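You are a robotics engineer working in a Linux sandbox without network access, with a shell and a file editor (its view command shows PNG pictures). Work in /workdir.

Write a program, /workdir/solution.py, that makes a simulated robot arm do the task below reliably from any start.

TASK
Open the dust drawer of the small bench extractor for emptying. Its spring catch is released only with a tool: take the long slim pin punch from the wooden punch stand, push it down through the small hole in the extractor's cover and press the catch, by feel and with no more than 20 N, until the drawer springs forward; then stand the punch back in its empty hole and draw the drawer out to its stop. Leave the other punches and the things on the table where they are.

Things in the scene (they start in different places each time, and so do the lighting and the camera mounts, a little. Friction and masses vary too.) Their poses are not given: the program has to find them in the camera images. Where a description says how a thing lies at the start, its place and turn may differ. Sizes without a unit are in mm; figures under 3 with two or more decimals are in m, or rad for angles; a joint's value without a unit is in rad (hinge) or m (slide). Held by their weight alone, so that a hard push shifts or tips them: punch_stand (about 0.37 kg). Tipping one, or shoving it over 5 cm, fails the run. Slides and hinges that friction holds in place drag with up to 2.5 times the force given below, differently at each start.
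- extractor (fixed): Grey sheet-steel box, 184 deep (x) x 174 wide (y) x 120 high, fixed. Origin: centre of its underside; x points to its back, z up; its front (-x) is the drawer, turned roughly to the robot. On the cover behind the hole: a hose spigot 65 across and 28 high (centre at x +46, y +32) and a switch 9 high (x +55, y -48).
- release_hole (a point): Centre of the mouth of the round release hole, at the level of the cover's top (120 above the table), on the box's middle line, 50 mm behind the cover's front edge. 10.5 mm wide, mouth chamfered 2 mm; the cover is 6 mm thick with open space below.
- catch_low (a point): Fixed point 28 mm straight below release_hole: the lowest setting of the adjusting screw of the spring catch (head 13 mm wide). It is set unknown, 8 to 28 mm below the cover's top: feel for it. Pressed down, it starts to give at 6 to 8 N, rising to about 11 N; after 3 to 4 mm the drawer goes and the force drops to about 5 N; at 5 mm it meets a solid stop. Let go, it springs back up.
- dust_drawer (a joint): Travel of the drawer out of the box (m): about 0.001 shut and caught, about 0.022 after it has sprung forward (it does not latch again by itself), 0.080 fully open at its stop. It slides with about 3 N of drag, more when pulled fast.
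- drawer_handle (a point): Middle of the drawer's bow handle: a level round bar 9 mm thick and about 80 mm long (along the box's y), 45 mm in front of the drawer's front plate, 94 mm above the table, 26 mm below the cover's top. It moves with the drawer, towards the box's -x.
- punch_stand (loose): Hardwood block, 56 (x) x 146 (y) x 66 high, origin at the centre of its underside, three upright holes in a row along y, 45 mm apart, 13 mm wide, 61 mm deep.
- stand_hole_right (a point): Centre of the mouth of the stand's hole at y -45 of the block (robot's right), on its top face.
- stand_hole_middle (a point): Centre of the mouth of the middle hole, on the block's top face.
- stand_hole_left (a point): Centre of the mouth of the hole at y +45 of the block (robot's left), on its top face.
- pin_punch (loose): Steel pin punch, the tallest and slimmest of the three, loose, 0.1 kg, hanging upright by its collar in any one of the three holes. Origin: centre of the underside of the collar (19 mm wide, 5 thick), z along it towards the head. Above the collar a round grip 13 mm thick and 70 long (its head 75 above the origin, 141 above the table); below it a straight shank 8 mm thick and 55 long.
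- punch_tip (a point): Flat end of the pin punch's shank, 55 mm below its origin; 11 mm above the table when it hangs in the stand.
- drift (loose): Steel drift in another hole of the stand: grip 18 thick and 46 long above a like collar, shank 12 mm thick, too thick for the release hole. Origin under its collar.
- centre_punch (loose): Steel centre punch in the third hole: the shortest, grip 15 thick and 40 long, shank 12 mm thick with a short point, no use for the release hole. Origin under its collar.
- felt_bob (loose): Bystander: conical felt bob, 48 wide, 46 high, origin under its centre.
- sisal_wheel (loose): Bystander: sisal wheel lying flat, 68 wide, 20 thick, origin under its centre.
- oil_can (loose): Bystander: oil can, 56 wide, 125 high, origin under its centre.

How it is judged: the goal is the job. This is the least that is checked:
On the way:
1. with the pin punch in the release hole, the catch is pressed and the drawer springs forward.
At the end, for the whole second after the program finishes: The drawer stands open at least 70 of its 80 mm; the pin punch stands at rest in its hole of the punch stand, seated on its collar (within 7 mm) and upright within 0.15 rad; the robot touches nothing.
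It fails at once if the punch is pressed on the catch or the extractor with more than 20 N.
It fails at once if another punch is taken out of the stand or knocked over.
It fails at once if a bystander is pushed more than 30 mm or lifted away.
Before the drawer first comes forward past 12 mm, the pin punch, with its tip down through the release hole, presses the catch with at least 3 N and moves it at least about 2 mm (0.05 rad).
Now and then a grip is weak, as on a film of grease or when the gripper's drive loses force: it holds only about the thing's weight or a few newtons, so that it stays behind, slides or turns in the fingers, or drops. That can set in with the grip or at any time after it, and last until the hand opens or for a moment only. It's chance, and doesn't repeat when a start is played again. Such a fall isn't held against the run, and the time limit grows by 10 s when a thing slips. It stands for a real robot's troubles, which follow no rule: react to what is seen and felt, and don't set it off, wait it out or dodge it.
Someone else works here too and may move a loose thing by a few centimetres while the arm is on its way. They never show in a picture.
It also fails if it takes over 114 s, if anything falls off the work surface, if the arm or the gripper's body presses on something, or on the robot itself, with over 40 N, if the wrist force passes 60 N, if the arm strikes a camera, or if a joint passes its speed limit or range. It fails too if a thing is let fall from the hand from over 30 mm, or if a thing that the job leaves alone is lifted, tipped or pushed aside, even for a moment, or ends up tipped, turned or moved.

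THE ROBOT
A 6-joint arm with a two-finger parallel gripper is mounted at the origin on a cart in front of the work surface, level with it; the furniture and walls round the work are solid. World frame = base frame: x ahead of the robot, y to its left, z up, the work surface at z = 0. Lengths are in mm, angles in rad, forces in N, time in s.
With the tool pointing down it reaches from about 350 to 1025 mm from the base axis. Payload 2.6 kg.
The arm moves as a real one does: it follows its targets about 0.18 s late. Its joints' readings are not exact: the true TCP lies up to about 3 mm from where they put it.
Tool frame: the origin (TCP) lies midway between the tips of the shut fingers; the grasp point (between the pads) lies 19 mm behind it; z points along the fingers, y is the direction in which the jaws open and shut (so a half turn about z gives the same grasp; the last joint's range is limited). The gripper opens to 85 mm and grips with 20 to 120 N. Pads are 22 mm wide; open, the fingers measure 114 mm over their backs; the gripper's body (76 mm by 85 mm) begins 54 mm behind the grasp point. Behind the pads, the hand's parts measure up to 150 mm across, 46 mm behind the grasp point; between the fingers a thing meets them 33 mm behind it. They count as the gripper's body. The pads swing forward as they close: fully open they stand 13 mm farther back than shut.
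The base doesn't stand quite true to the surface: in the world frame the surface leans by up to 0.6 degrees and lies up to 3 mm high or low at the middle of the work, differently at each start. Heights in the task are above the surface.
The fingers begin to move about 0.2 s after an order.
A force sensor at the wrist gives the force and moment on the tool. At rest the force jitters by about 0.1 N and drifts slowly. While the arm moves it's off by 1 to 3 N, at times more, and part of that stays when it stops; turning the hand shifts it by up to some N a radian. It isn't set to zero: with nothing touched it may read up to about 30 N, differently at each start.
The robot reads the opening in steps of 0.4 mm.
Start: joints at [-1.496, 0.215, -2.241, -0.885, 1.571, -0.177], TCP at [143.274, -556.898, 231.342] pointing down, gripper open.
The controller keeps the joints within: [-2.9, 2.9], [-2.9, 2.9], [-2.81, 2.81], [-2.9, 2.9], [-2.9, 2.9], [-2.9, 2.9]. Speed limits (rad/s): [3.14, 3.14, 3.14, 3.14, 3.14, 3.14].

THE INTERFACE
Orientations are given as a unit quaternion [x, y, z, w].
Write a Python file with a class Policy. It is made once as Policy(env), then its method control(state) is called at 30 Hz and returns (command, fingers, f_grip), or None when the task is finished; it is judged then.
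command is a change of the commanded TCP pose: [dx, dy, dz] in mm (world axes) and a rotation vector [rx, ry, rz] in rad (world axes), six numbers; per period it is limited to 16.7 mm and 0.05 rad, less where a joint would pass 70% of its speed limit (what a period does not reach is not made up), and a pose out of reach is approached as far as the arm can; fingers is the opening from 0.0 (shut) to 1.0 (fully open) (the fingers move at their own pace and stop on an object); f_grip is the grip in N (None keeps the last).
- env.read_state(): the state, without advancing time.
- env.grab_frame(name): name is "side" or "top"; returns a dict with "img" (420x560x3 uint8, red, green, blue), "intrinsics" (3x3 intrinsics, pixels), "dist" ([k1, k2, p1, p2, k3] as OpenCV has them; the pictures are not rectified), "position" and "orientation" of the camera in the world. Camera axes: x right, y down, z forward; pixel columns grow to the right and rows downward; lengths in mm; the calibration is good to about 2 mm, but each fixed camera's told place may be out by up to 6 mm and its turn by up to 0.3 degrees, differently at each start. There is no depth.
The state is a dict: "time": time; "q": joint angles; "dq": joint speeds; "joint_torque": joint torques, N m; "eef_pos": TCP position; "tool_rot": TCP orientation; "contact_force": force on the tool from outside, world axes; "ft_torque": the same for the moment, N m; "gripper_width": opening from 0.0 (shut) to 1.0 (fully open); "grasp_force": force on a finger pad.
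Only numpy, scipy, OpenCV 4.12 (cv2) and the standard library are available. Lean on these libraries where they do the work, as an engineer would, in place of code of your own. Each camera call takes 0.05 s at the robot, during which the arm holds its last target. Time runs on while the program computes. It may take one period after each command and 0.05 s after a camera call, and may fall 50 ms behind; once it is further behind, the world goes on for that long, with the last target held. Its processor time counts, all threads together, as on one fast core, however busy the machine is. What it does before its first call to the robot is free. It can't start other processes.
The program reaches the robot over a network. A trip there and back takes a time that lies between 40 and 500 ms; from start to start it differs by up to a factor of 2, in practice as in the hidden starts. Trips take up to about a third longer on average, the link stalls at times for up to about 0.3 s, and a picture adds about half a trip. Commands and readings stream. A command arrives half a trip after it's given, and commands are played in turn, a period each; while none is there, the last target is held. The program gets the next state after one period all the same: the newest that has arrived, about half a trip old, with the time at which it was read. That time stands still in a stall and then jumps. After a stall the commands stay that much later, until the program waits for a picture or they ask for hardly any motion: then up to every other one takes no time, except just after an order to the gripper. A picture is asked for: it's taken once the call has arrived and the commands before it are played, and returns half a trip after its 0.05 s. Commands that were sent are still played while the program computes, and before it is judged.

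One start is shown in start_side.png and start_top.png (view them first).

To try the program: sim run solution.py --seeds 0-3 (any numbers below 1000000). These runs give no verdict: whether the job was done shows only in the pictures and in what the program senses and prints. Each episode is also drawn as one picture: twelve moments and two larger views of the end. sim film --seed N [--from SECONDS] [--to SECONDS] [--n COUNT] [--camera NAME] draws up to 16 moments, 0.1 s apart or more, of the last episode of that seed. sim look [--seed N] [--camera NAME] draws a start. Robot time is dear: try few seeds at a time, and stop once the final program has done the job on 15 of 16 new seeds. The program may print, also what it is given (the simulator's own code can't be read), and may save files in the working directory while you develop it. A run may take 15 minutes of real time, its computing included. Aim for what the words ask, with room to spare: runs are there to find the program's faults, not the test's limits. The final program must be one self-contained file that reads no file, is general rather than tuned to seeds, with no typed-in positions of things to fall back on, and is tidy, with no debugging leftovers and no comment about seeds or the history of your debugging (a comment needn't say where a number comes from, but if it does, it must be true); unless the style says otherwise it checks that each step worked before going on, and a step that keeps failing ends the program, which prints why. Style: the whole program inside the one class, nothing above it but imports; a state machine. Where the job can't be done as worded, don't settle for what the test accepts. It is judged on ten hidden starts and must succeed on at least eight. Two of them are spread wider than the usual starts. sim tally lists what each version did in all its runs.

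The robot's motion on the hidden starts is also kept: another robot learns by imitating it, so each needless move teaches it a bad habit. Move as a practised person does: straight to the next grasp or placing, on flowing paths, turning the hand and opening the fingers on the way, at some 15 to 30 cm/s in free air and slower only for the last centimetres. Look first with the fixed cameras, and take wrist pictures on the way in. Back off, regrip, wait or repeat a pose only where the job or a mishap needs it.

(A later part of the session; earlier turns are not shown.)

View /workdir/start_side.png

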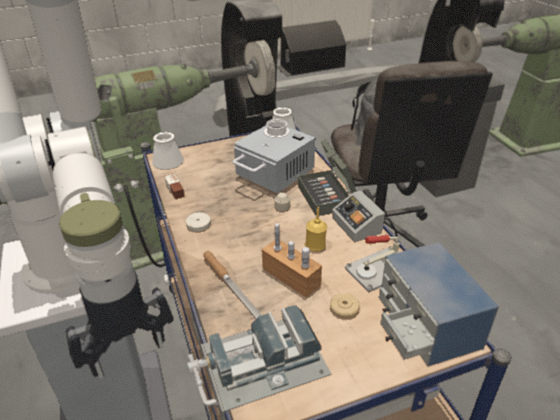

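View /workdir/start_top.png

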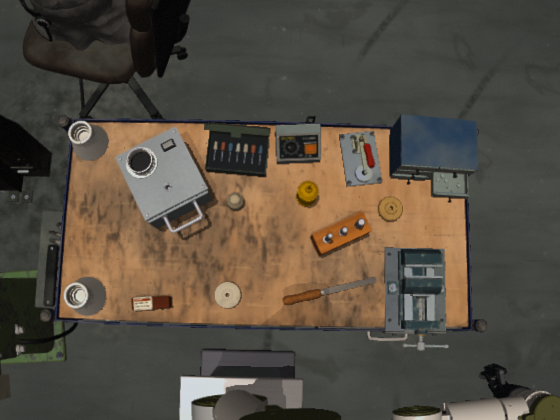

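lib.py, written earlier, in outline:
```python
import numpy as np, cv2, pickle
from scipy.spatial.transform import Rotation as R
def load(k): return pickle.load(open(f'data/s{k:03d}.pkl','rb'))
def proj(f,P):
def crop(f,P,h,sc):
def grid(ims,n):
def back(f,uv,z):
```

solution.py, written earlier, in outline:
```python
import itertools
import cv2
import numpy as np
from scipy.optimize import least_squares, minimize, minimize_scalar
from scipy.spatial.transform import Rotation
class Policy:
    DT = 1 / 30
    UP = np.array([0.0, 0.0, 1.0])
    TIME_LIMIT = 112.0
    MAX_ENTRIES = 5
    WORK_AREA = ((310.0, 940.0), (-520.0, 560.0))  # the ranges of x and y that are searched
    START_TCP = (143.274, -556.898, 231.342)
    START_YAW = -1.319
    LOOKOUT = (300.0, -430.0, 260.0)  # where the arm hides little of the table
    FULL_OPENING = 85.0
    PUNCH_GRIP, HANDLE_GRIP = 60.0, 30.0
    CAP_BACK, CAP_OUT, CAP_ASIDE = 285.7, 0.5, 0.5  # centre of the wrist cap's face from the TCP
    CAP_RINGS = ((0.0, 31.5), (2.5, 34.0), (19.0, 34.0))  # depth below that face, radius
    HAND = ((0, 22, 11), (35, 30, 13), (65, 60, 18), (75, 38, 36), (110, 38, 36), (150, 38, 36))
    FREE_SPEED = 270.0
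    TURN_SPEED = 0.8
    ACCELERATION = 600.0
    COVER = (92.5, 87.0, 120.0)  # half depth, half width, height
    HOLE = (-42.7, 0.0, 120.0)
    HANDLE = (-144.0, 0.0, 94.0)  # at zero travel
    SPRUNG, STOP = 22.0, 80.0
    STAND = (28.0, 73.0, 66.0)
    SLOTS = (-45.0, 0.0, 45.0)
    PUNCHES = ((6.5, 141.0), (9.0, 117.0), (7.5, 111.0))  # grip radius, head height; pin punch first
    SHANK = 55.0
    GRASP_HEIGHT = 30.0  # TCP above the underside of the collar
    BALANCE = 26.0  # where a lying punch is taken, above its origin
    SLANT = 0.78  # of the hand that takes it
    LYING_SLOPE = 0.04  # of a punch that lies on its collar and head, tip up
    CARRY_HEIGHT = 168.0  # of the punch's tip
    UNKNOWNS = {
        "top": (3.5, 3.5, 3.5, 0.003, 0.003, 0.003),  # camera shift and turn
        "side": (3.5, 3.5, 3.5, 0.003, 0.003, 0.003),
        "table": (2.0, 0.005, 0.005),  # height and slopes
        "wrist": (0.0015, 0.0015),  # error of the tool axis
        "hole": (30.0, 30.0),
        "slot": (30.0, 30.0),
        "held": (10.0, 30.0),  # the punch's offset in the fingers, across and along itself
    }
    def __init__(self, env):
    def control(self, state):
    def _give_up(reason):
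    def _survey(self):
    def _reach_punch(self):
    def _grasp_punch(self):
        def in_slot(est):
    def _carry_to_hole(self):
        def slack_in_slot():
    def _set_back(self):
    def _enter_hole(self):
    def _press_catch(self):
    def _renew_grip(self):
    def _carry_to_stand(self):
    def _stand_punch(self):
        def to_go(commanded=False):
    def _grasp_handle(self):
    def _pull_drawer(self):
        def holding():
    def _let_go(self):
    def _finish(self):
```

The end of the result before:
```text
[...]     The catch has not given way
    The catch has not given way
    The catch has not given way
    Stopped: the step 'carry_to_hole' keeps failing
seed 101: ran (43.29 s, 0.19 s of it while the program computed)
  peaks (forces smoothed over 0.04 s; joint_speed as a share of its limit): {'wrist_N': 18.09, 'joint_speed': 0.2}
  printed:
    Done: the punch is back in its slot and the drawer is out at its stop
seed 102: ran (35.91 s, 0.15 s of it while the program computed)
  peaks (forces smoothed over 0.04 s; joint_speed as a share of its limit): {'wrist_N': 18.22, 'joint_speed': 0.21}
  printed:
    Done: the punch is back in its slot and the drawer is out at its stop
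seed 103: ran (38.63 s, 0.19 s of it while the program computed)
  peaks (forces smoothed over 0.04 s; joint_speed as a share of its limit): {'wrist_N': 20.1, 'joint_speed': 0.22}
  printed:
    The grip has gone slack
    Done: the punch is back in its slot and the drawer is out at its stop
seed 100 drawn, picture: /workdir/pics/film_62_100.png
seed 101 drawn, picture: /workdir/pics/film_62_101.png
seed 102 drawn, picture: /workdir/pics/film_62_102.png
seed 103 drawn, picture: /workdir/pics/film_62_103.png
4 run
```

```bash
cd /workdir && sim look --seed 100 --camera top; cat off.py; ls data *.py
```

View /workdir/pics/film_62_100.png

```text
picture: /workdir/pics/look_3.png
from lib import *
import time
from solution import Policy
np.set_printoptions(suppress=True,precision=2,linewidth=200)
st0=pickle.load(open('ex/e1.pkl','rb'))[1][0]['st']
class Env:
    def __init__(s,d): s.d=d
    def grab_frame(s,c): return s.d[c]
    def read_state(s): return st0
if __name__=='__main__':
  cv2.setNumThreads(1)
  for k in range(16):
    p=Policy(Env(load(k))); t=time.process_time(); p.control(st0)
    print(k,p.slot_point[1],p._slot(),p._landmark(p.est,'hole'),round(p.stand_yaw,2),round(p.box_yaw,2),len(p.sightings),np.concatenate([g(p.est) for g in p.sightings]),round(time.process_time()-t,2))
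ch.py
dev.py
e.py
ed.py
explore.py
gt.py
hp.py
inj.py
inj2.py
lib.py
mk.py
off.py
pl.py
probe.py
rep.py
rp.py
rp2.py
solution.py
t1.py
t10.py
t11.py
t12.py
t13.py
t14.py
t15.py
t2.py
t3.py
t4.py
t5.py
t6.py
t7.py
t8.py
t9.py
vis.py
wrap.py

data:
s000.pkl
s001.pkl
s002.pkl
s003.pkl
s004.pkl
s005.pkl
s006.pkl
s007.pkl
s008.pkl
s009.pkl
s010.pkl
s011.pkl
s012.pkl
s013.pkl
s014.pkl
s015.pkl
```

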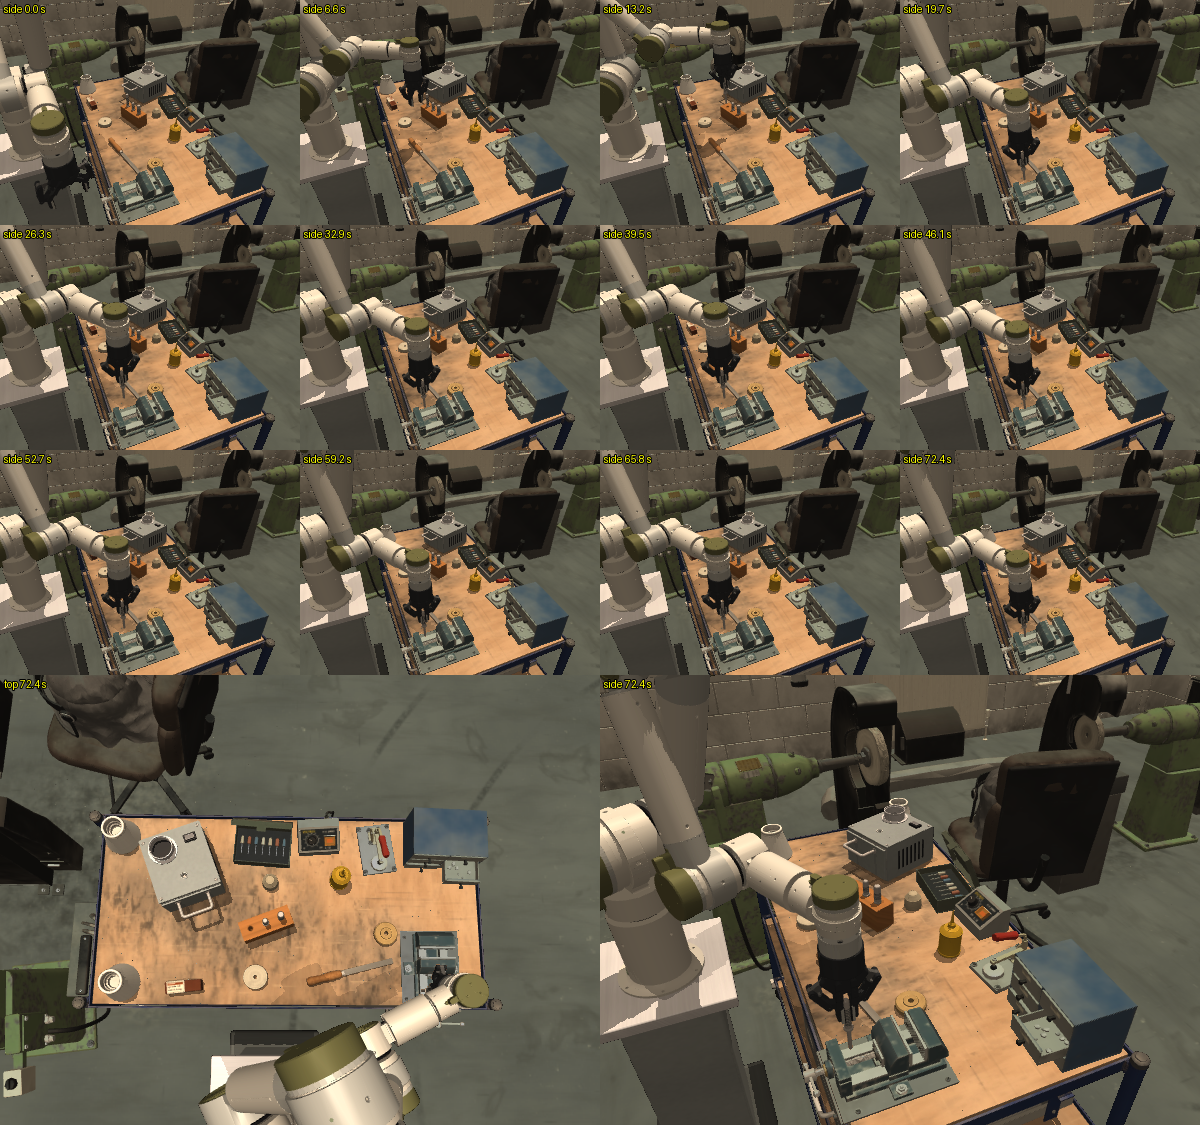

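```bash
cd /workdir && python3 -c "
import cv2;print(cv2.imread('pics/look_3.png').shape, cv2.imread('start_top.png').shape)
from lib import *
for k in range(16):
    d=load(k); print(d['top']['position'].round(0),R.from_quat(d['top']['orientation']).as_euler('xyz',degrees=True).round(1),d['top']['intrinsics'][0,0].round(0),d['top']['dist'][:2].round(3),d['side']['position'].round(0))"; cat probe.py; sim tally | tail -15; sim look --help
```

View /workdir/pics/look_3.png

```text
(420, 560, 3) (420, 560, 3)
[ 364.  -55. 1389.] [-172.    -0.3  -91.1] 523.0 [-0.176  0.   ] [  193. -1064.   879.]
[ 353.  -53. 1394.] [-170.1    0.2  -89.9] 523.0 [-0.176  0.   ] [  169. -1074.   849.]
[ 337.  -74. 1415.] [-170.3    0.8  -91.7] 523.0 [-0.176  0.   ] [  190. -1075.   862.]
[ 340.  -68. 1406.] [-170.5    0.4  -90.7] 523.0 [-0.176  0.   ] [  160. -1074.   858.]
[ 363.  -56. 1388.] [-170.3   -0.3  -91.9] 523.0 [-0.176  0.   ] [  180. -1061.   883.]
[ 330.  -70. 1413.] [-169.7    0.4  -91.1] 523.0 [-0.176  0.   ] [  197. -1082.   851.]
[ 347.  -79. 1418.] [-171.     0.2  -88.6] 523.0 [-0.176  0.   ] [  178. -1076.   880.]
[ 333.  -50. 1406.] [-169.6   -0.6  -91.6] 523.0 [-0.176  0.   ] [  200. -1060.   871.]
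[ 348.  -58. 1384.] [-170.8   -1.   -90.9] 523.0 [-0.176  0.   ] [  166. -1095.   837.]
[ 337.  -58. 1412.] [-169.9    0.5  -89.4] 523.0 [-0.176  0.   ] [  193. -1086.   864.]
[ 352.  -67. 1420.] [-170.9   -0.3  -91.7] 523.0 [-0.176  0.   ] [  189. -1052.   852.]
[ 325.  -55. 1381.] [-168.9   -0.2  -89.4] 523.0 [-0.176  0.   ] [  170. -1069.   856.]
[ 325.  -59. 1416.] [-169.6   -0.6  -88.6] 523.0 [-0.176  0.   ] [  186. -1077.   875.]
[ 361.  -76. 1395.] [-171.5    1.1  -91.1] 523.0 [-0.176  0.   ] [  201. -1089.   856.]
[ 323.  -57. 1384.] [-168.7    0.4  -91.2] 523.0 [-0.176  0.   ] [  197. -1052.   858.]
[ 331.  -84. 1381.] [-169.7    1.4  -90.3] 523.0 [-0.176  0.   ] [  200. -1093.   859.]
import numpy as np, cv2, pickle, time, os
class Policy:
    def __init__(s, env):
        d={}
        t=[]
        for c in ('top','side'):
            d[c]=env.grab_frame(c); t.append(env.read_state()['time'])
        k=len(os.listdir('data'))
        print(k,t)
        pickle.dump(d,open(f'data/s{k:03d}.pkl','wb'))
    def control(s, st):
        return None
versions 1-8: 28 runs
version 9, dev.py: 4 runs, on seeds 5-8; peak wrist force 30 N, highest fall 0 mm, largest shift of a thing to be left alone 0 mm
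version 10, dev.py: 3 runs, on seeds 6-8; peak wrist force 30 N, highest fall 91 mm, largest shift of a thing to be left alone 1 mm
version 11, dev.py: 2 runs, on seeds 6-7; peak wrist force 6 N, highest fall 104 mm, largest shift of a thing to be left alone 5 mm
version 12, dev.py: 2 runs, on seeds 6-7; peak wrist force 30 N, highest fall 91 mm, largest shift of a thing to be left alone 1 mm
version 13, dev.py: 1 runs, on seeds 2; peak wrist force 6 N, highest fall 0 mm, largest shift of a thing to be left alone 0 mm
version 14, dev.py: 1 runs, on seeds 2; peak wrist force 12 N, highest fall 0 mm, largest shift of a thing to be left alone 0 mm
version 15, dev.py: 1 runs, on seeds 9; peak wrist force 35 N, highest fall 0 mm, largest shift of a thing to be left alone 1 mm
version 16, dev.py: 4 runs, on seeds 10-13; peak wrist force 46 N, highest fall 0 mm, largest shift of a thing to be left alone 1 mm
version 17, dev.py: 8 runs, on seeds 10,14-20; peak wrist force 60 N, highest fall 0 mm, largest shift of a thing to be left alone 3 mm
version 18, dev.py: 1 runs, on seeds 15; peak wrist force 42 N, highest fall 0 mm, largest shift of a thing to be left alone 0 mm
version 19, dev.py: 3 runs, on seeds 15,21-22; peak wrist force 22 N, highest fall 0 mm, largest shift of a thing to be left alone 1 mm
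version 20, solution.py as it stands: 4 runs, on seeds 100-103; peak wrist force 20 N, highest fall 0 mm, largest shift of a thing to be left alone 1 mm
usage: sim look [-h] [--seed SEED] [--camera CAMERA]

options:
  -h, --help       show this help message and exit
  --seed SEED
  --camera CAMERA
```

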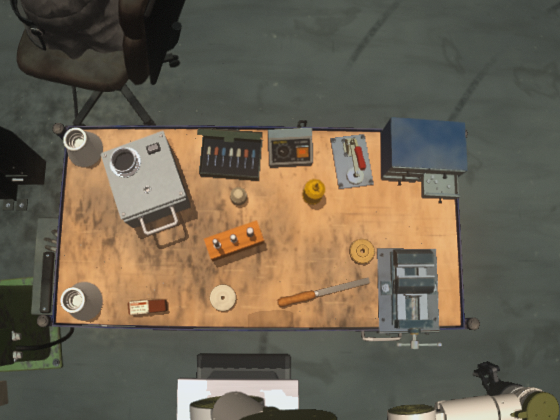

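```bash
cd /workdir && mkdir -p looks && nproc && time (for s in 100 $(seq 200 279); do for c in top side; do p=$(sim look --seed $s --camera $c | sed 's/picture: //'); mv $p looks/${s}_$c.png; done; done); ls looks | wc -l
```

```text
4
162

real	10m30.781s
user	0m7.559s
sys	0m2.122s
```

```bash
cd /workdir && cat > reg.py <<'EOF'
from lib import *
import glob,os
sift=cv2.SIFT_create(contrastThreshold=0.02); bf=cv2.BFMatcher()
def feat(img):
    g=cv2.createCLAHE(2,(6,6)).apply(cv2.cvtColor(img,cv2.COLOR_RGB2GRAY)); k,d=sift.detectAndCompute(g,None); return np.array([p.pt for p in k])-0.25,d
def match(a,b):
    m=[x for x,y in bf.knnMatch(a[1],b[1],2) if x.distance<0.75*y.distance]
    return [(x.queryIdx,x.trainIdx) for x in m if np.linalg.norm(a[0][x.queryIdx]-b[0][x.trainIdx])<45]
def rays(f,uv):
    xy=cv2.undistortPoints(np.array(uv,float).reshape(-1,1,2),f['intrinsics'],f['dist']).reshape(-1,2)
    d=np.c_[xy,np.ones(len(xy))]@R.from_quat(f['orientation']).as_matrix().T; return d/np.linalg.norm(d,axis=1)[:,None]
out={}
for cam in('top','side'):
    F=[load(k)[cam] for k in range(16)]; E=[feat(f['img']) for f in F]; refs=[]
    for r in (0,5,11):
        tr={}
        for k in range(16):
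            for i,j in match(E[r],E[k]): tr.setdefault(i,[]).append((k,E[k][0][j]))
        X={}
        for i,t in tr.items():
            if len(t)<8: continue
            A=np.zeros((3,3));b=np.zeros(3)
            for k,uv in t:
                d=rays(F[k],uv)[0]; M=np.eye(3)-np.outer(d,d); A+=M;b+=M@F[k]['position']
            x=np.linalg.solve(A,b)
            if max(np.linalg.norm(proj(F[k],x)-uv) for k,uv in t)<6: X[i]=x
        refs.append((E[r],X))
    for p in sorted(glob.glob(f'looks/*_{cam}.png')):
        img=cv2.imread(p)[...,::-1].copy(); e=feat(img); P=[];U=[]
        for er,X in refs:
            for i,j in match(er,e):
                if i in X: P.append(X[i]);U.append(e[0][j])
        P=np.array(P);U=np.array(U); f0=F[0]
        from scipy.optimize import least_squares
        c0=np.mean([f['position'] for f in F],0); r0=R.from_quat([f['orientation'] for f in F]).mean()
        mk=lambda x:dict(f0,img=img,position=c0+x[:3]*12,orientation=(R.from_rotvec(x[3:]*0.015)*r0).as_quat())
        x=np.zeros(6)
        for sc in (8,2): x=least_squares(lambda x:np.r_[(proj(mk(x),P)-U).ravel(),x*3],x,loss='cauchy',f_scale=sc).x
        out.setdefault(int(os.path.basename(p).split('_')[0]),{})[cam]=mk(x)
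        if len(out)<4 or cam=='side' and p.startswith('looks/100'): print(p,len(P),np.median(np.linalg.norm(proj(mk(x),P)-U,axis=1)).round(2),mk(x)['position'].round())
for k in range(16): out[k]=load(k)
for n,t in enumerate(sorted(os.listdir('runs'))):
    P=pickle.load(open('runs/'+t,'rb'))['P']; d={P[i][0]['name']:P[i][0] for i in (0,1)}
    if not any(np.allclose(d['top']['position'],o['top']['position']) for o in out.values()): out[50+n]=d
pickle.dump(out,open('starts.pkl','wb')); print(len(out))
EOF
python3 reg.py; cat > off2.py <<'EOF'
from lib import *
import time,sys
from solution import Policy
np.set_printoptions(suppress=True,precision=2,linewidth=200)
st0=pickle.load(open('ex/e1.pkl','rb'))[1][0]['st']
S=pickle.load(open('starts.pkl','rb'))
class Env:
    def __init__(s,d): s.d=d
    def grab_frame(s,c): return s.d[c]
    def read_state(s): return st0
if __name__=='__main__':
  tiles=[]
  for k in sorted(S):
    p=Policy(Env(S[k])); top,side=p._picture('top'),p._picture('side'); Q=[]
    fe=p._fit_edges
    def spy(*a,**kw):
        r=fe(*a,**kw); Q.append(r[1]); return r
    p._fit_edges=spy
    t=time.process_time(); b=p._find_extractor(top,side); t=time.process_time()-t; q1=np.array(Q); Q.clear(); s=p._find_stand(top,side)
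    print(k,None if b is None else (b[0],(b[1]-b[0])[:2]),q1,'|',None if s is None else (s[0],(s[1]-s[0])[:2]),np.array(Q)[[2,4]],round(t,3))
EOF
python3 off2.py
```

```text
looks/100_top.png 1747 0.61 [ 320.  -46. 1402.]
looks/200_top.png 1898 0.46 [ 356.  -76. 1399.]
looks/201_top.png 1830 0.63 [ 321.  -40. 1418.]
looks/100_side.png 1110 0.63 [  173. -1069.   848.]
104
0 (array([648.5 , 283.31,   0.68]), array([  5.45, -17.83])) [1.   0.78 0.99] | (array([ 486.49, -168.12,    0.24]), array([  5.82, -11.78])) [0.84 0.87] 0.346
1 (array([665.82, 222.46,   0.35]), array([-8.29,  2.05])) [0.98 0.65 1.  ] | (array([ 642.29, -132.39,    0.23]), array([-7.18,  2.7 ])) [0.96 0.88] 0.457
2 (array([642.55, 226.3 ,   0.38]), array([-3.25, 10.15])) [0.89 0.52 1.  ] | (array([ 612.52, -162.04,    0.02]), array([-0.94,  7.11])) [0.71 0.85] 0.503
3 (array([625.03, 214.91,   0.56]), array([-2.23, -8.34])) [0.94 0.67 1.  ] | (array([ 553.21, -184.89,    0.39]), array([ 0.74, -2.73])) [0.95 0.72] 0.524
4 (array([674.25, 241.6 ,   0.37]), array([ 1.09, -0.89])) [0.88 0.69 1.  ] | (array([ 485.46, -140.07,    0.49]), array([ 3.42, -0.61])) [0.85 0.91] 0.49
5 (array([669.38, 223.84,   0.59]), array([-1.12,  9.05])) [0.99 0.59 1.  ] | (array([551.58, -36.78,   0.44]), array([0.05, 6.28])) [0.83 0.91] 0.486
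6 (array([654.83, 227.78,   0.48]), array([7.26, 9.01])) [0.95 0.6  1.  ] | (array([ 610.92, -124.57,    0.35]), array([ 5.58, 10.95])) [0.7 0.9] 0.473
7 (array([641.31, 277.67,   0.62]), array([ -1.02, -12.13])) [0.87 0.77 1.  ] | (array([497.4 , -60.06,  -0.12]), array([ 1.57, -7.5 ])) [0.69 0.96] 0.554
8 (array([660.15, 273.62,   0.43]), array([-6.14,  6.43])) [0.94 0.55 1.  ] | (array([ 624.15, -166.82,    0.44]), array([-4.83,  4.43])) [0.98 0.9 ] 0.488
9 (array([681.25, 225.29,   0.62]), array([-15.85,  -1.67])) [0.87 0.69 0.99] | (array([467.05, -41.05,  -0.18]), array([-13.07,   0.77])) [0.71 0.95] 0.519
10 (array([680.38, 219.57,   0.4 ]), array([-0.64, 11.32])) [0.98 0.66 1.  ] | (array([516.22,  -4.07,   0.14]), array([-0.79, 11.72])) [0.92 0.85] 0.51
11 (array([619.55, 238.76,   0.36]), array([7.33, 5.95])) [0.98 0.72 1.  ] | (array([ 623.55, -114.7 ,    0.56]), array([10.69,  5.61])) [0.9  0.79] 0.516
12 (array([637.22, 280.22,   0.41]), array([-11.74,  -2.78])) [0.94 0.74 1.  ] | (array([585.39, -30.7 ,   0.52]), array([-5.87,  1.15])) [0.9  0.86] 0.496
13 (array([678.88, 271.34,   0.44]), array([-6.77, -2.15])) [0.93 0.61 1.  ] | (array([530.21, -39.06,   0.53]), array([-6.29,  1.91])) [0.77 0.88] 0.492
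14 (array([667.36, 237.25,   0.65]), array([ -5.09, -14.49])) [0.99 0.77 1.  ] | (array([ 546.03, -124.08,    0.18]), array([-1.44, -9.69])) [0.98 0.81] 0.523
15 (array([661.96, 268.64,   0.37]), array([-2.92, -9.5 ])) [0.98 0.66 1.  ] | (array([441.88, -88.01,   0.17]), array([-1.96, -6.55])) [0.82 0.81] 0.567
50 (array([646.29, 262.63,   0.38]), array([-2.74, 11.34])) [0.99 0.56 1.  ] | (array([559.13, -38.86,   0.18]), array([-0.97,  6.61])) [0.85 0.86] 0.524
54 (array([648.78, 281.44,   0.37]), array([-3.93, -3.85])) [0.95 0.7  1.  ] | (array([ 506.65, -157.77,    0.05]), array([-2.06, -6.49])) [0.81 0.86] 0.525
55 (array([652.72, 231.65,   0.47]), array([2.49, 1.7 ])) [0.92 0.76 1.  ] | (array([579.52, -40.35,  -0.16]), array([6.02, 5.65])) [0.7  0.95] 0.531
62 (array([667.18, 215.81,   0.48]), array([-2.08, -7.46])) [0.99 0.66 1.  ] | (array([438.92, -85.28,   0.39]), array([ 0.  , -7.44])) [0.93 0.87] 0.524
65 (array([634.65, 232.69,   0.54]), array([-4.39, -6.35])) [0.88 0.73 0.99] | (array([ 533.46, -225.17,    0.35]), array([1.81, 3.48])) [0.83 0.85] 0.481
68 (array([643.16, 214.7 ,   0.58]), array([-2.74,  2.27])) [1.   0.69 1.  ] | (array([472.2 , -25.06,  -0.17]), array([-0.97,  4.42])) [0.91 0.93] 0.518
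72 (array([675.65, 256.79,   0.38]), array([-15.26, -20.51])) [0.87 0.67 0.99] | (array([ 578.78, -167.39,    0.57]), array([-12.97,  -8.81])) [0.84 0.83] 0.46
100 (array([ 394.28, -433.22,   -0.01]), array([-29.16, -12.94])) [0.46 0.25 0.43] | (array([514.78,  13.22,   0.35]), array([0.85, 4.91])) [0.69 0.88] 0.539
200 (array([659.73, 256.08,   0.41]), array([ 0.03, -1.94])) [0.98 0.79 1.  ] | (array([532.15, -70.85,  -0.15]), array([2.19, 0.04])) [0.83 0.89] 0.487
201 (array([668.15, 215.87,   0.41]), array([-2.52, -2.94])) [0.99 0.76 1.  ] | (array([592.37, -44.83,   0.43]), array([-0.93, -0.06])) [0.77 0.9 ] 0.545
202 (array([641.19, 236.75,   0.59]), array([-3.48,  1.97])) [1.   0.62 1.  ] | (array([505.32, -69.58,  -0.03]), array([-1.21,  2.36])) [0.79 0.86] 0.527
203 (array([670.67, 228.83,   0.43]), array([-10.02,  -4.72])) [1.   0.74 1.  ] | (array([478.62,  15.29,   0.37]), array([-7.07, -1.85])) [0.94 0.86] 0.547
204 (array([655.86, 267.92,   0.43]), array([-1.79, 10.35])) [0.94 0.6  1.  ] | (array([512.21, -98.23,   0.58]), array([-0.67,  4.93])) [0.76 0.9 ] 0.479
205 (array([677.14, 221.56,   0.42]), array([-3.33, -0.21])) [0.89 0.48 0.79] | None [0.3  0.79] 0.472
206 (array([673.54, 231.43,   0.46]), array([-4.97,  1.23])) [0.99 0.8  1.  ] | (array([ 565.81, -127.51,    0.29]), array([-2.51,  0.79])) [0.96 0.86] 0.522
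207 (array([639.89, 243.12,   0.55]), array([ 0.83, -5.24])) [0.96 0.76 1.  ] | (array([ 546.05, -165.47,    0.33]), array([ 0.74, -2.53])) [0.87 0.87] 0.511
208 (array([676.56, 255.26,   0.54]), array([-1.05, -3.25])) [0.94 0.81 1.  ] | (array([ 450.81, -131.84,    0.02]), array([ 0.58, -2.15])) [0.85 0.91] 0.571
209 (array([640.7 , 249.41,   0.35]), array([1.98, 9.93])) [0.99 0.56 1.  ] | (array([611.31, -28.95,  -0.12]), array([2.65, 7.64])) [0.94 0.84] 0.496
210 (array([666.19, 256.16,   0.56]), array([-5.05,  7.95])) [1.   0.61 1.  ] | (array([ 543.86, -122.53,    0.44]), array([-3.03,  4.43])) [0.79 0.89] 0.557
211 (array([648.43, 230.5 ,   0.57]), array([0.47, 9.31])) [0.96 0.59 0.93] | (array([558.28, -79.35,  -0.12]), array([1.66, 5.42])) [0.97 0.86] 0.496
212 (array([657.09, 225.36,   0.62]), array([-5.15, -4.12])) [1.   0.77 1.  ] | (array([548.67, -94.03,  -0.01]), array([-2.36, -1.48])) [0.9  0.88] 0.502
213 (array([660.45, 257.95,   0.49]), array([ -2.32, -12.24])) [0.99 0.8  1.  ] | (array([ 608.5 , -144.14,    0.01]), array([-0.78, -5.83])) [0.75 0.86] 0.497
214 (array([627.78, 234.59,   0.66]), array([-3.11, -7.69])) [1.   0.68 1.  ] | (array([ 567.42, -149.88,    0.16]), array([-1.2 , -3.43])) [0.88 0.85] 0.513
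215 (array([676.18, 206.74,   0.65]), array([-3.48,  0.56])) [0.8  0.73 1.  ] | (array([ 485.94, -107.  ,    0.5 ]), array([-1.85,  1.03])) [0.73 0.88] 0.507
216 (array([676.03, 261.18,   0.56]), array([-1.08,  5.5 ])) [0.97 0.64 1.  ] | (array([ 490.54, -156.84,   -0.17]), array([-0.45,  1.84])) [0.8 0.9] 0.524
217 (array([671.1 , 259.31,   0.58]), array([-5.91, -0.72])) [0.93 0.77 0.99] | (array([531.03, -61.33,   0.52]), array([-3.34,  1.2 ])) [0.76 0.9 ] 0.522
218 (array([681.68, 250.49,   0.57]), array([-4.97, -1.9 ])) [0.97 0.73 1.  ] | (array([469.54, -87.05,   0.38]), array([-3.69, -1.07])) [0.93 0.87] 0.503
219 (array([660.88, 223.21,   0.69]), array([5.06, 0.81])) [0.99 0.61 1.  ] | (array([ 484.7 , -165.53,    0.37]), array([3.82, 0.9 ])) [0.85 0.89] 0.508
220 (array([673.64, 214.3 ,   0.67]), array([-1.88, 10.02])) [0.95 0.61 0.99] | (array([ 471.89, -193.6 ,    0.48]), array([-0.63,  4.46])) [0.78 0.89] 0.489
221 (array([647.03, 221.21,   0.58]), array([ 4.83, 11.2 ])) [1.  0.6 1. ] | (array([448.78, -79.12,  -0.12]), array([4.39, 6.06])) [0.82 0.96] 0.502
222 (array([645.69, 259.11,   0.65]), array([-6.8 ,  2.14])) [1.   0.59 1.  ] | (array([555.46, -69.54,   0.24]), array([-5.23,  1.29])) [0.69 0.87] 0.471
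223 (array([675.88, 236.33,   0.46]), array([ -7.03, -11.41])) [0.92 0.69 0.83] | (array([ 600.07, -178.9 ,    0.06]), array([-4.57, -6.44])) [0.87 0.84] 0.507
224 (array([656.26, 223.2 ,   0.39]), array([ -6.55, -11.39])) [0.88 0.7  1.  ] | (array([ 535.16, -239.69,    0.08]), array([-3.84, -4.62])) [0.97 0.83] 0.596
225 (array([660.  , 236.73,   0.43]), array([-3.53,  4.84])) [0.94 0.6  1.  ] | (array([510.73, -43.02,   0.08]), array([-0.86,  4.94])) [0.49 0.86] 0.522
226 (array([661.39, 257.12,   0.64]), array([ 0.89, -1.84])) [1.   0.75 0.99] | (array([514.41, -80.21,   0.43]), array([1.68, 0.34])) [0.91 0.88] 0.519
227 (array([651.74, 241.54,   0.48]), array([-5.29,  1.05])) [0.99 0.73 1.  ] | (array([535.88, -52.43,  -0.1 ]), array([-3.82,  1.65])) [0.97 0.88] 0.526
228 (array([661.5 , 239.43,   0.45]), array([ 1.79, -1.96])) [0.87 0.76 1.  ] | (array([500.89, -84.57,  -0.11]), array([ 2.46, -0.75])) [0.82 0.95] 0.506
229 (array([676.76, 274.44,   0.45]), array([-3.39, -0.61])) [0.94 0.92 1.  ] | (array([587.85, -11.41,   0.12]), array([-1.3 ,  0.67])) [0.94 0.84] 0.483
230 (array([620.71, 243.71,   0.7 ]), array([ 1.47, 10.71])) [1.   0.53 1.  ] | (array([ 504.5 , -120.23,    0.06]), array([3.02, 6.67])) [0.92 0.86] 0.638
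231 (array([654.4 , 271.86,   0.49]), array([ -6.63, -10.86])) [0.87 0.89 1.  ] | (array([487.71, -19.12,   0.54]), array([-3.92, -5.34])) [0.96 0.89] 0.455
232 (array([655.97, 256.32,   0.44]), array([-2.88, -6.08])) [1.   0.79 1.  ] | (array([ 431.72, -128.77,    0.22]), array([-1.83, -2.89])) [0.96 0.84] 0.508
233 (array([626.67, 249.23,   0.51]), array([-0.95, -2.84])) [0.95 0.8  0.99] | (array([ 600.93, -245.79,   -0.03]), array([ 1.26, -0.71])) [0.74 0.83] 0.512
234 (array([670.32, 239.  ,   0.45]), array([-4.65, -9.21])) [0.9  0.61 0.62] | (array([ 501.02, -163.67,    0.16]), array([-0.76, -2.32])) [0.65 0.83] 0.517
235 (array([651.35, 209.2 ,   0.39]), array([ -4.99, -13.8 ])) [0.98 0.65 1.  ] | (array([535.51, -22.86,   0.3 ]), array([-2.62, -8.59])) [0.85 0.85] 0.545
236 (array([669.82, 225.85,   0.61]), array([-1.07, -6.47])) [0.99 0.71 1.  ] | (array([592.57, -98.7 ,  -0.05]), array([ 1.24, -3.36])) [0.61 0.85] 0.514
237 (array([652.46, 210.69,   0.63]), array([-7.38, -5.76])) [0.99 0.7  0.99] | (array([ 490.15, -150.74,    0.04]), array([-4.15, -2.59])) [0.79 0.9 ] 0.518
238 (array([646.8 , 272.64,   0.56]), array([-2.01,  2.15])) [0.99 0.64 1.  ] | (array([ 516.24, -201.67,    0.36]), array([-0.02,  1.56])) [0.99 0.87] 0.521
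239 (array([623.66, 222.76,   0.49]), array([0.86, 5.82])) [0.86 0.5  1.  ] | (array([ 519.05, -190.32,    0.55]), array([1.22, 3.11])) [0.96 0.92] 0.506
240 (array([662.74, 202.96,   0.49]), array([-2.3 , -4.46])) [1.   0.69 1.  ] | (array([545.86, -97.27,   0.48]), array([-0.5 , -1.68])) [0.78 0.91] 0.513
241 (array([634.74, 229.13,   0.5 ]), array([2.07, 1.38])) [0.96 0.57 1.  ] | (array([493.54, -72.34,   0.14]), array([2.63, 2.4 ])) [0.91 0.85] 0.508
242 (array([628.7 , 270.95,   0.39]), array([-7.35, -2.87])) [0.97 0.61 1.  ] | (array([ 478.53, -155.72,    0.36]), array([-4.35, -1.14])) [0.78 0.88] 0.529
243 (array([650.3 , 269.49,   0.67]), array([-4.65,  7.88])) [0.93 0.62 1.  ] | (array([ 572.4 , -221.29,    0.39]), array([-1.19,  4.93])) [0.87 0.9 ] 0.494
244 (array([628.29, 236.78,   0.58]), array([-3.46, -3.08])) [1.   0.71 1.  ] | (array([ 498.24, -131.64,    0.34]), array([-2.15, -1.44])) [0.75 0.87] 0.514
245 (array([647.72, 239.09,   0.39]), array([-9.61, -2.11])) [0.93 0.69 1.  ] | (array([579.36, -37.64,  -0.01]), array([-6.32,  1.74])) [0.85 0.87] 0.491
246 (array([635.48, 228.99,   0.6 ]), array([ 1.52, -2.62])) [0.88 0.63 1.  ] | (array([517.88, -74.99,  -0.1 ]), array([ 2.59, -1.11])) [0.65 0.9 ] 0.521
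247 (array([667.89, 261.12,   0.55]), array([-7.65, -1.49])) [0.97 0.83 0.99] | (array([ 589.63, -120.99,   -0.2 ]), array([-4.13,  0.42])) [0.81 0.89] 0.493
248 (array([661.54, 260.86,   0.62]), array([-6.26, -9.44])) [0.89 0.77 1.  ] | (array([555.69, -34.53,   0.16]), array([-4.24, -4.96])) [0.9  0.83] 0.493
249 (array([680.12, 281.47,   0.36]), array([-6.61, -3.14])) [0.97 0.84 1.  ] | (array([526.97, -69.14,  -0.06]), array([-4.08, -2.08])) [0.8  0.96] 0.456
250 (array([633.15, 253.04,   0.43]), array([2.31, 6.33])) [0.99 0.59 1.  ] | (array([ 633.79, -107.23,    0.45]), array([4.14, 5.39])) [0.92 0.77] 0.488
251 (array([655.66, 272.85,   0.48]), array([-0.42, -2.24])) [1.   0.81 1.  ] | (array([ 472.37, -119.77,    0.16]), array([ 0.59, -0.09])) [0.85 0.84] 0.495
252 (array([656.83, 243.87,   0.55]), array([-1.69,  1.43])) [1.   0.68 1.  ] | (array([610.77,   7.9 ,  -0.15]), array([0.21, 3.07])) [0.73 0.88] 0.53
253 (array([638.67, 254.59,   0.6 ]), array([-3.64, -2.35])) [0.99 0.76 1.  ] | (array([528.83, -46.15,  -0.05]), array([-1.41, -0.75])) [0.89 0.92] 0.528
254 (array([648.  , 245.12,   0.41]), array([2.18, 1.9 ])) [0.9  0.75 1.  ] | (array([582.59, -10.31,   0.35]), array([2.92, 2.6 ])) [0.81 0.89] 0.501
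255 (array([671.83, 241.21,   0.55]), array([-7.31, -5.42])) [0.92 0.75 0.99] | (array([495.45, -48.17,  -0.03]), array([-4.46, -2.46])) [0.69 0.8 ] 0.462
256 (array([678.62, 282.81,   0.64]), array([1.8 , 3.33])) [0.87 0.78 1.  ] | (array([575.54, -62.  ,  -0.1 ]), array([2.85, 1.4 ])) [0.95 0.91] 0.45
257 (array([ 393.58, -413.09,   -0.01]), array([-27.25,  -6.09])) [0.47 0.34 0.44] | (array([ 493.07, -138.8 ,    0.57]), array([-3.25,  4.33])) [0.88 0.89] 0.492
258 (array([642.5 , 269.94,   0.39]), array([-4.41, -3.41])) [0.99 0.77 1.  ] | (array([ 577.74, -139.37,    0.1 ]), array([-0.69, -0.91])) [0.79 0.84] 0.528
259 (array([655.68, 245.94,   0.58]), array([ -0.2 , -10.85])) [1.   0.73 0.99] | (array([ 474.43, -241.5 ,    0.23]), array([ 1.17, -4.31])) [0.81 0.84] 0.504
260 (array([679.19, 256.32,   0.38]), array([-7.95, -2.98])) [0.92 0.81 1.  ] | (array([ 515.58, -183.75,   -0.16]), array([-4.32, -0.19])) [0.73 0.96] 0.495
261 (array([640.41, 249.04,   0.41]), array([ -2.35, -13.16])) [0.91 0.73 1.  ] | (array([ 478.47, -174.58,    0.5 ]), array([-0.96, -6.39])) [0.95 0.9 ] 0.508
262 (array([674.19, 249.95,   0.63]), array([-10.02,  -5.24])) [0.96 0.7  0.99] | (array([ 513.93, -218.45,    0.15]), array([-5.58, -0.55])) [0.99 0.81] 0.504
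263 (array([640.8 , 212.  ,   0.56]), array([ 1.43, -1.88])) [0.97 0.7  1.  ] | (array([520.12, -68.51,   0.53]), array([ 2.04, -1.41])) [0.84 0.9 ] 0.499
264 (array([646.15, 239.4 ,   0.36]), array([-5.73, -5.27])) [0.88 0.75 1.  ] | (array([ 588.41, -113.81,    0.52]), array([-3.39, -0.85])) [0.67 0.88] 0.522
265 (array([640.68, 207.98,   0.61]), array([-3.21,  1.33])) [1.   0.58 1.  ] | (array([468.99, -79.88,  -0.  ]), array([-0.45,  2.24])) [0.9  0.95] 0.518
266 (array([634.87, 224.19,   0.35]), array([1.4, 6.3])) [1.   0.57 0.99] | (array([558.46, -91.75,  -0.09]), array([2.98, 4.09])) [0.82 0.9 ] 0.529
267 (array([656.35, 234.86,   0.36]), array([-5.13,  0.78])) [0.95 0.6  1.  ] | (array([ 576.66, -215.95,    0.03]), array([-1.93, -0.32])) [0.89 0.86] 0.495
268 (array([680.28, 244.2 ,   0.55]), array([0.2 , 4.23])) [0.99 0.63 1.  ] | (array([502.84, -23.41,  -0.02]), array([1.06, 2.71])) [0.91 0.91] 0.501
269 (array([639.47, 239.3 ,   0.66]), array([-3.46, -4.21])) [0.97 0.58 1.  ] | (array([ 462.66, -176.13,    0.44]), array([-1.62, -1.43])) [0.84 0.89] 0.545
270 (array([643.89, 268.31,   0.44]), array([ 2.53, -0.37])) [0.98 0.66 1.  ] | (array([ 537.1 , -154.84,   -0.13]), array([ 2.93, -0.35])) [0.81 0.97] 0.536
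271 (array([669.32, 270.97,   0.44]), array([-4.53,  5.14])) [0.84 0.64 0.66] | (array([506.53, -38.9 ,  -0.14]), array([-3.33,  3.27])) [0.82 0.94] 0.518
272 (array([648.54, 230.79,   0.59]), array([-3.97, -8.42])) [1.   0.86 1.  ] | (array([ 462.94, -191.05,    0.36]), array([-1.8, -3. ])) [1.   0.85] 0.523
273 (array([632.27, 265.61,   0.66]), array([-0.93,  8.67])) [0.85 0.57 1.  ] | (array([561.46, -70.91,   0.52]), array([1. , 7.2])) [0.75 0.91] 0.531
274 (array([678.44, 218.01,   0.65]), array([ 3.21, -0.92])) [0.97 0.76 0.99] | (array([ 582.16, -260.36,   -0.14]), array([ 3.81, -0.95])) [0.91 0.88] 0.515
275 None [0.44] | (array([ 597.1 , -158.58,   -0.09]), array([-1.82, -2.71])) [0.86 0.91] 0.384
276 (array([672.77, 208.2 ,   0.65]), array([-9.54, -3.91])) [0.93 0.64 0.99] | (array([ 560.2 , -209.03,    0.27]), array([-5.71, -0.77])) [0.79 0.87] 0.492
277 (array([652.63, 219.24,   0.36]), array([-5.24,  4.21])) [1.   0.61 1.  ] | (array([ 596.27, -100.49,    0.19]), array([-2.26,  2.99])) [0.94 0.86] 0.538
278 (array([667.31, 244.49,   0.69]), array([ 0.29, 12.43])) [1.   0.65 1.  ] | (array([497.66, -11.89,  -0.08]), array([0.17, 8.47])) [1.   0.95] 0.502
279 (array([624.11, 270.57,   0.41]), array([-8.07, -9.04])) [1.   0.73 1.  ] | (array([576.8 , -27.05,   0.05]), array([-5.5 , -4.37])) [0.93 0.85] 0.493
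```

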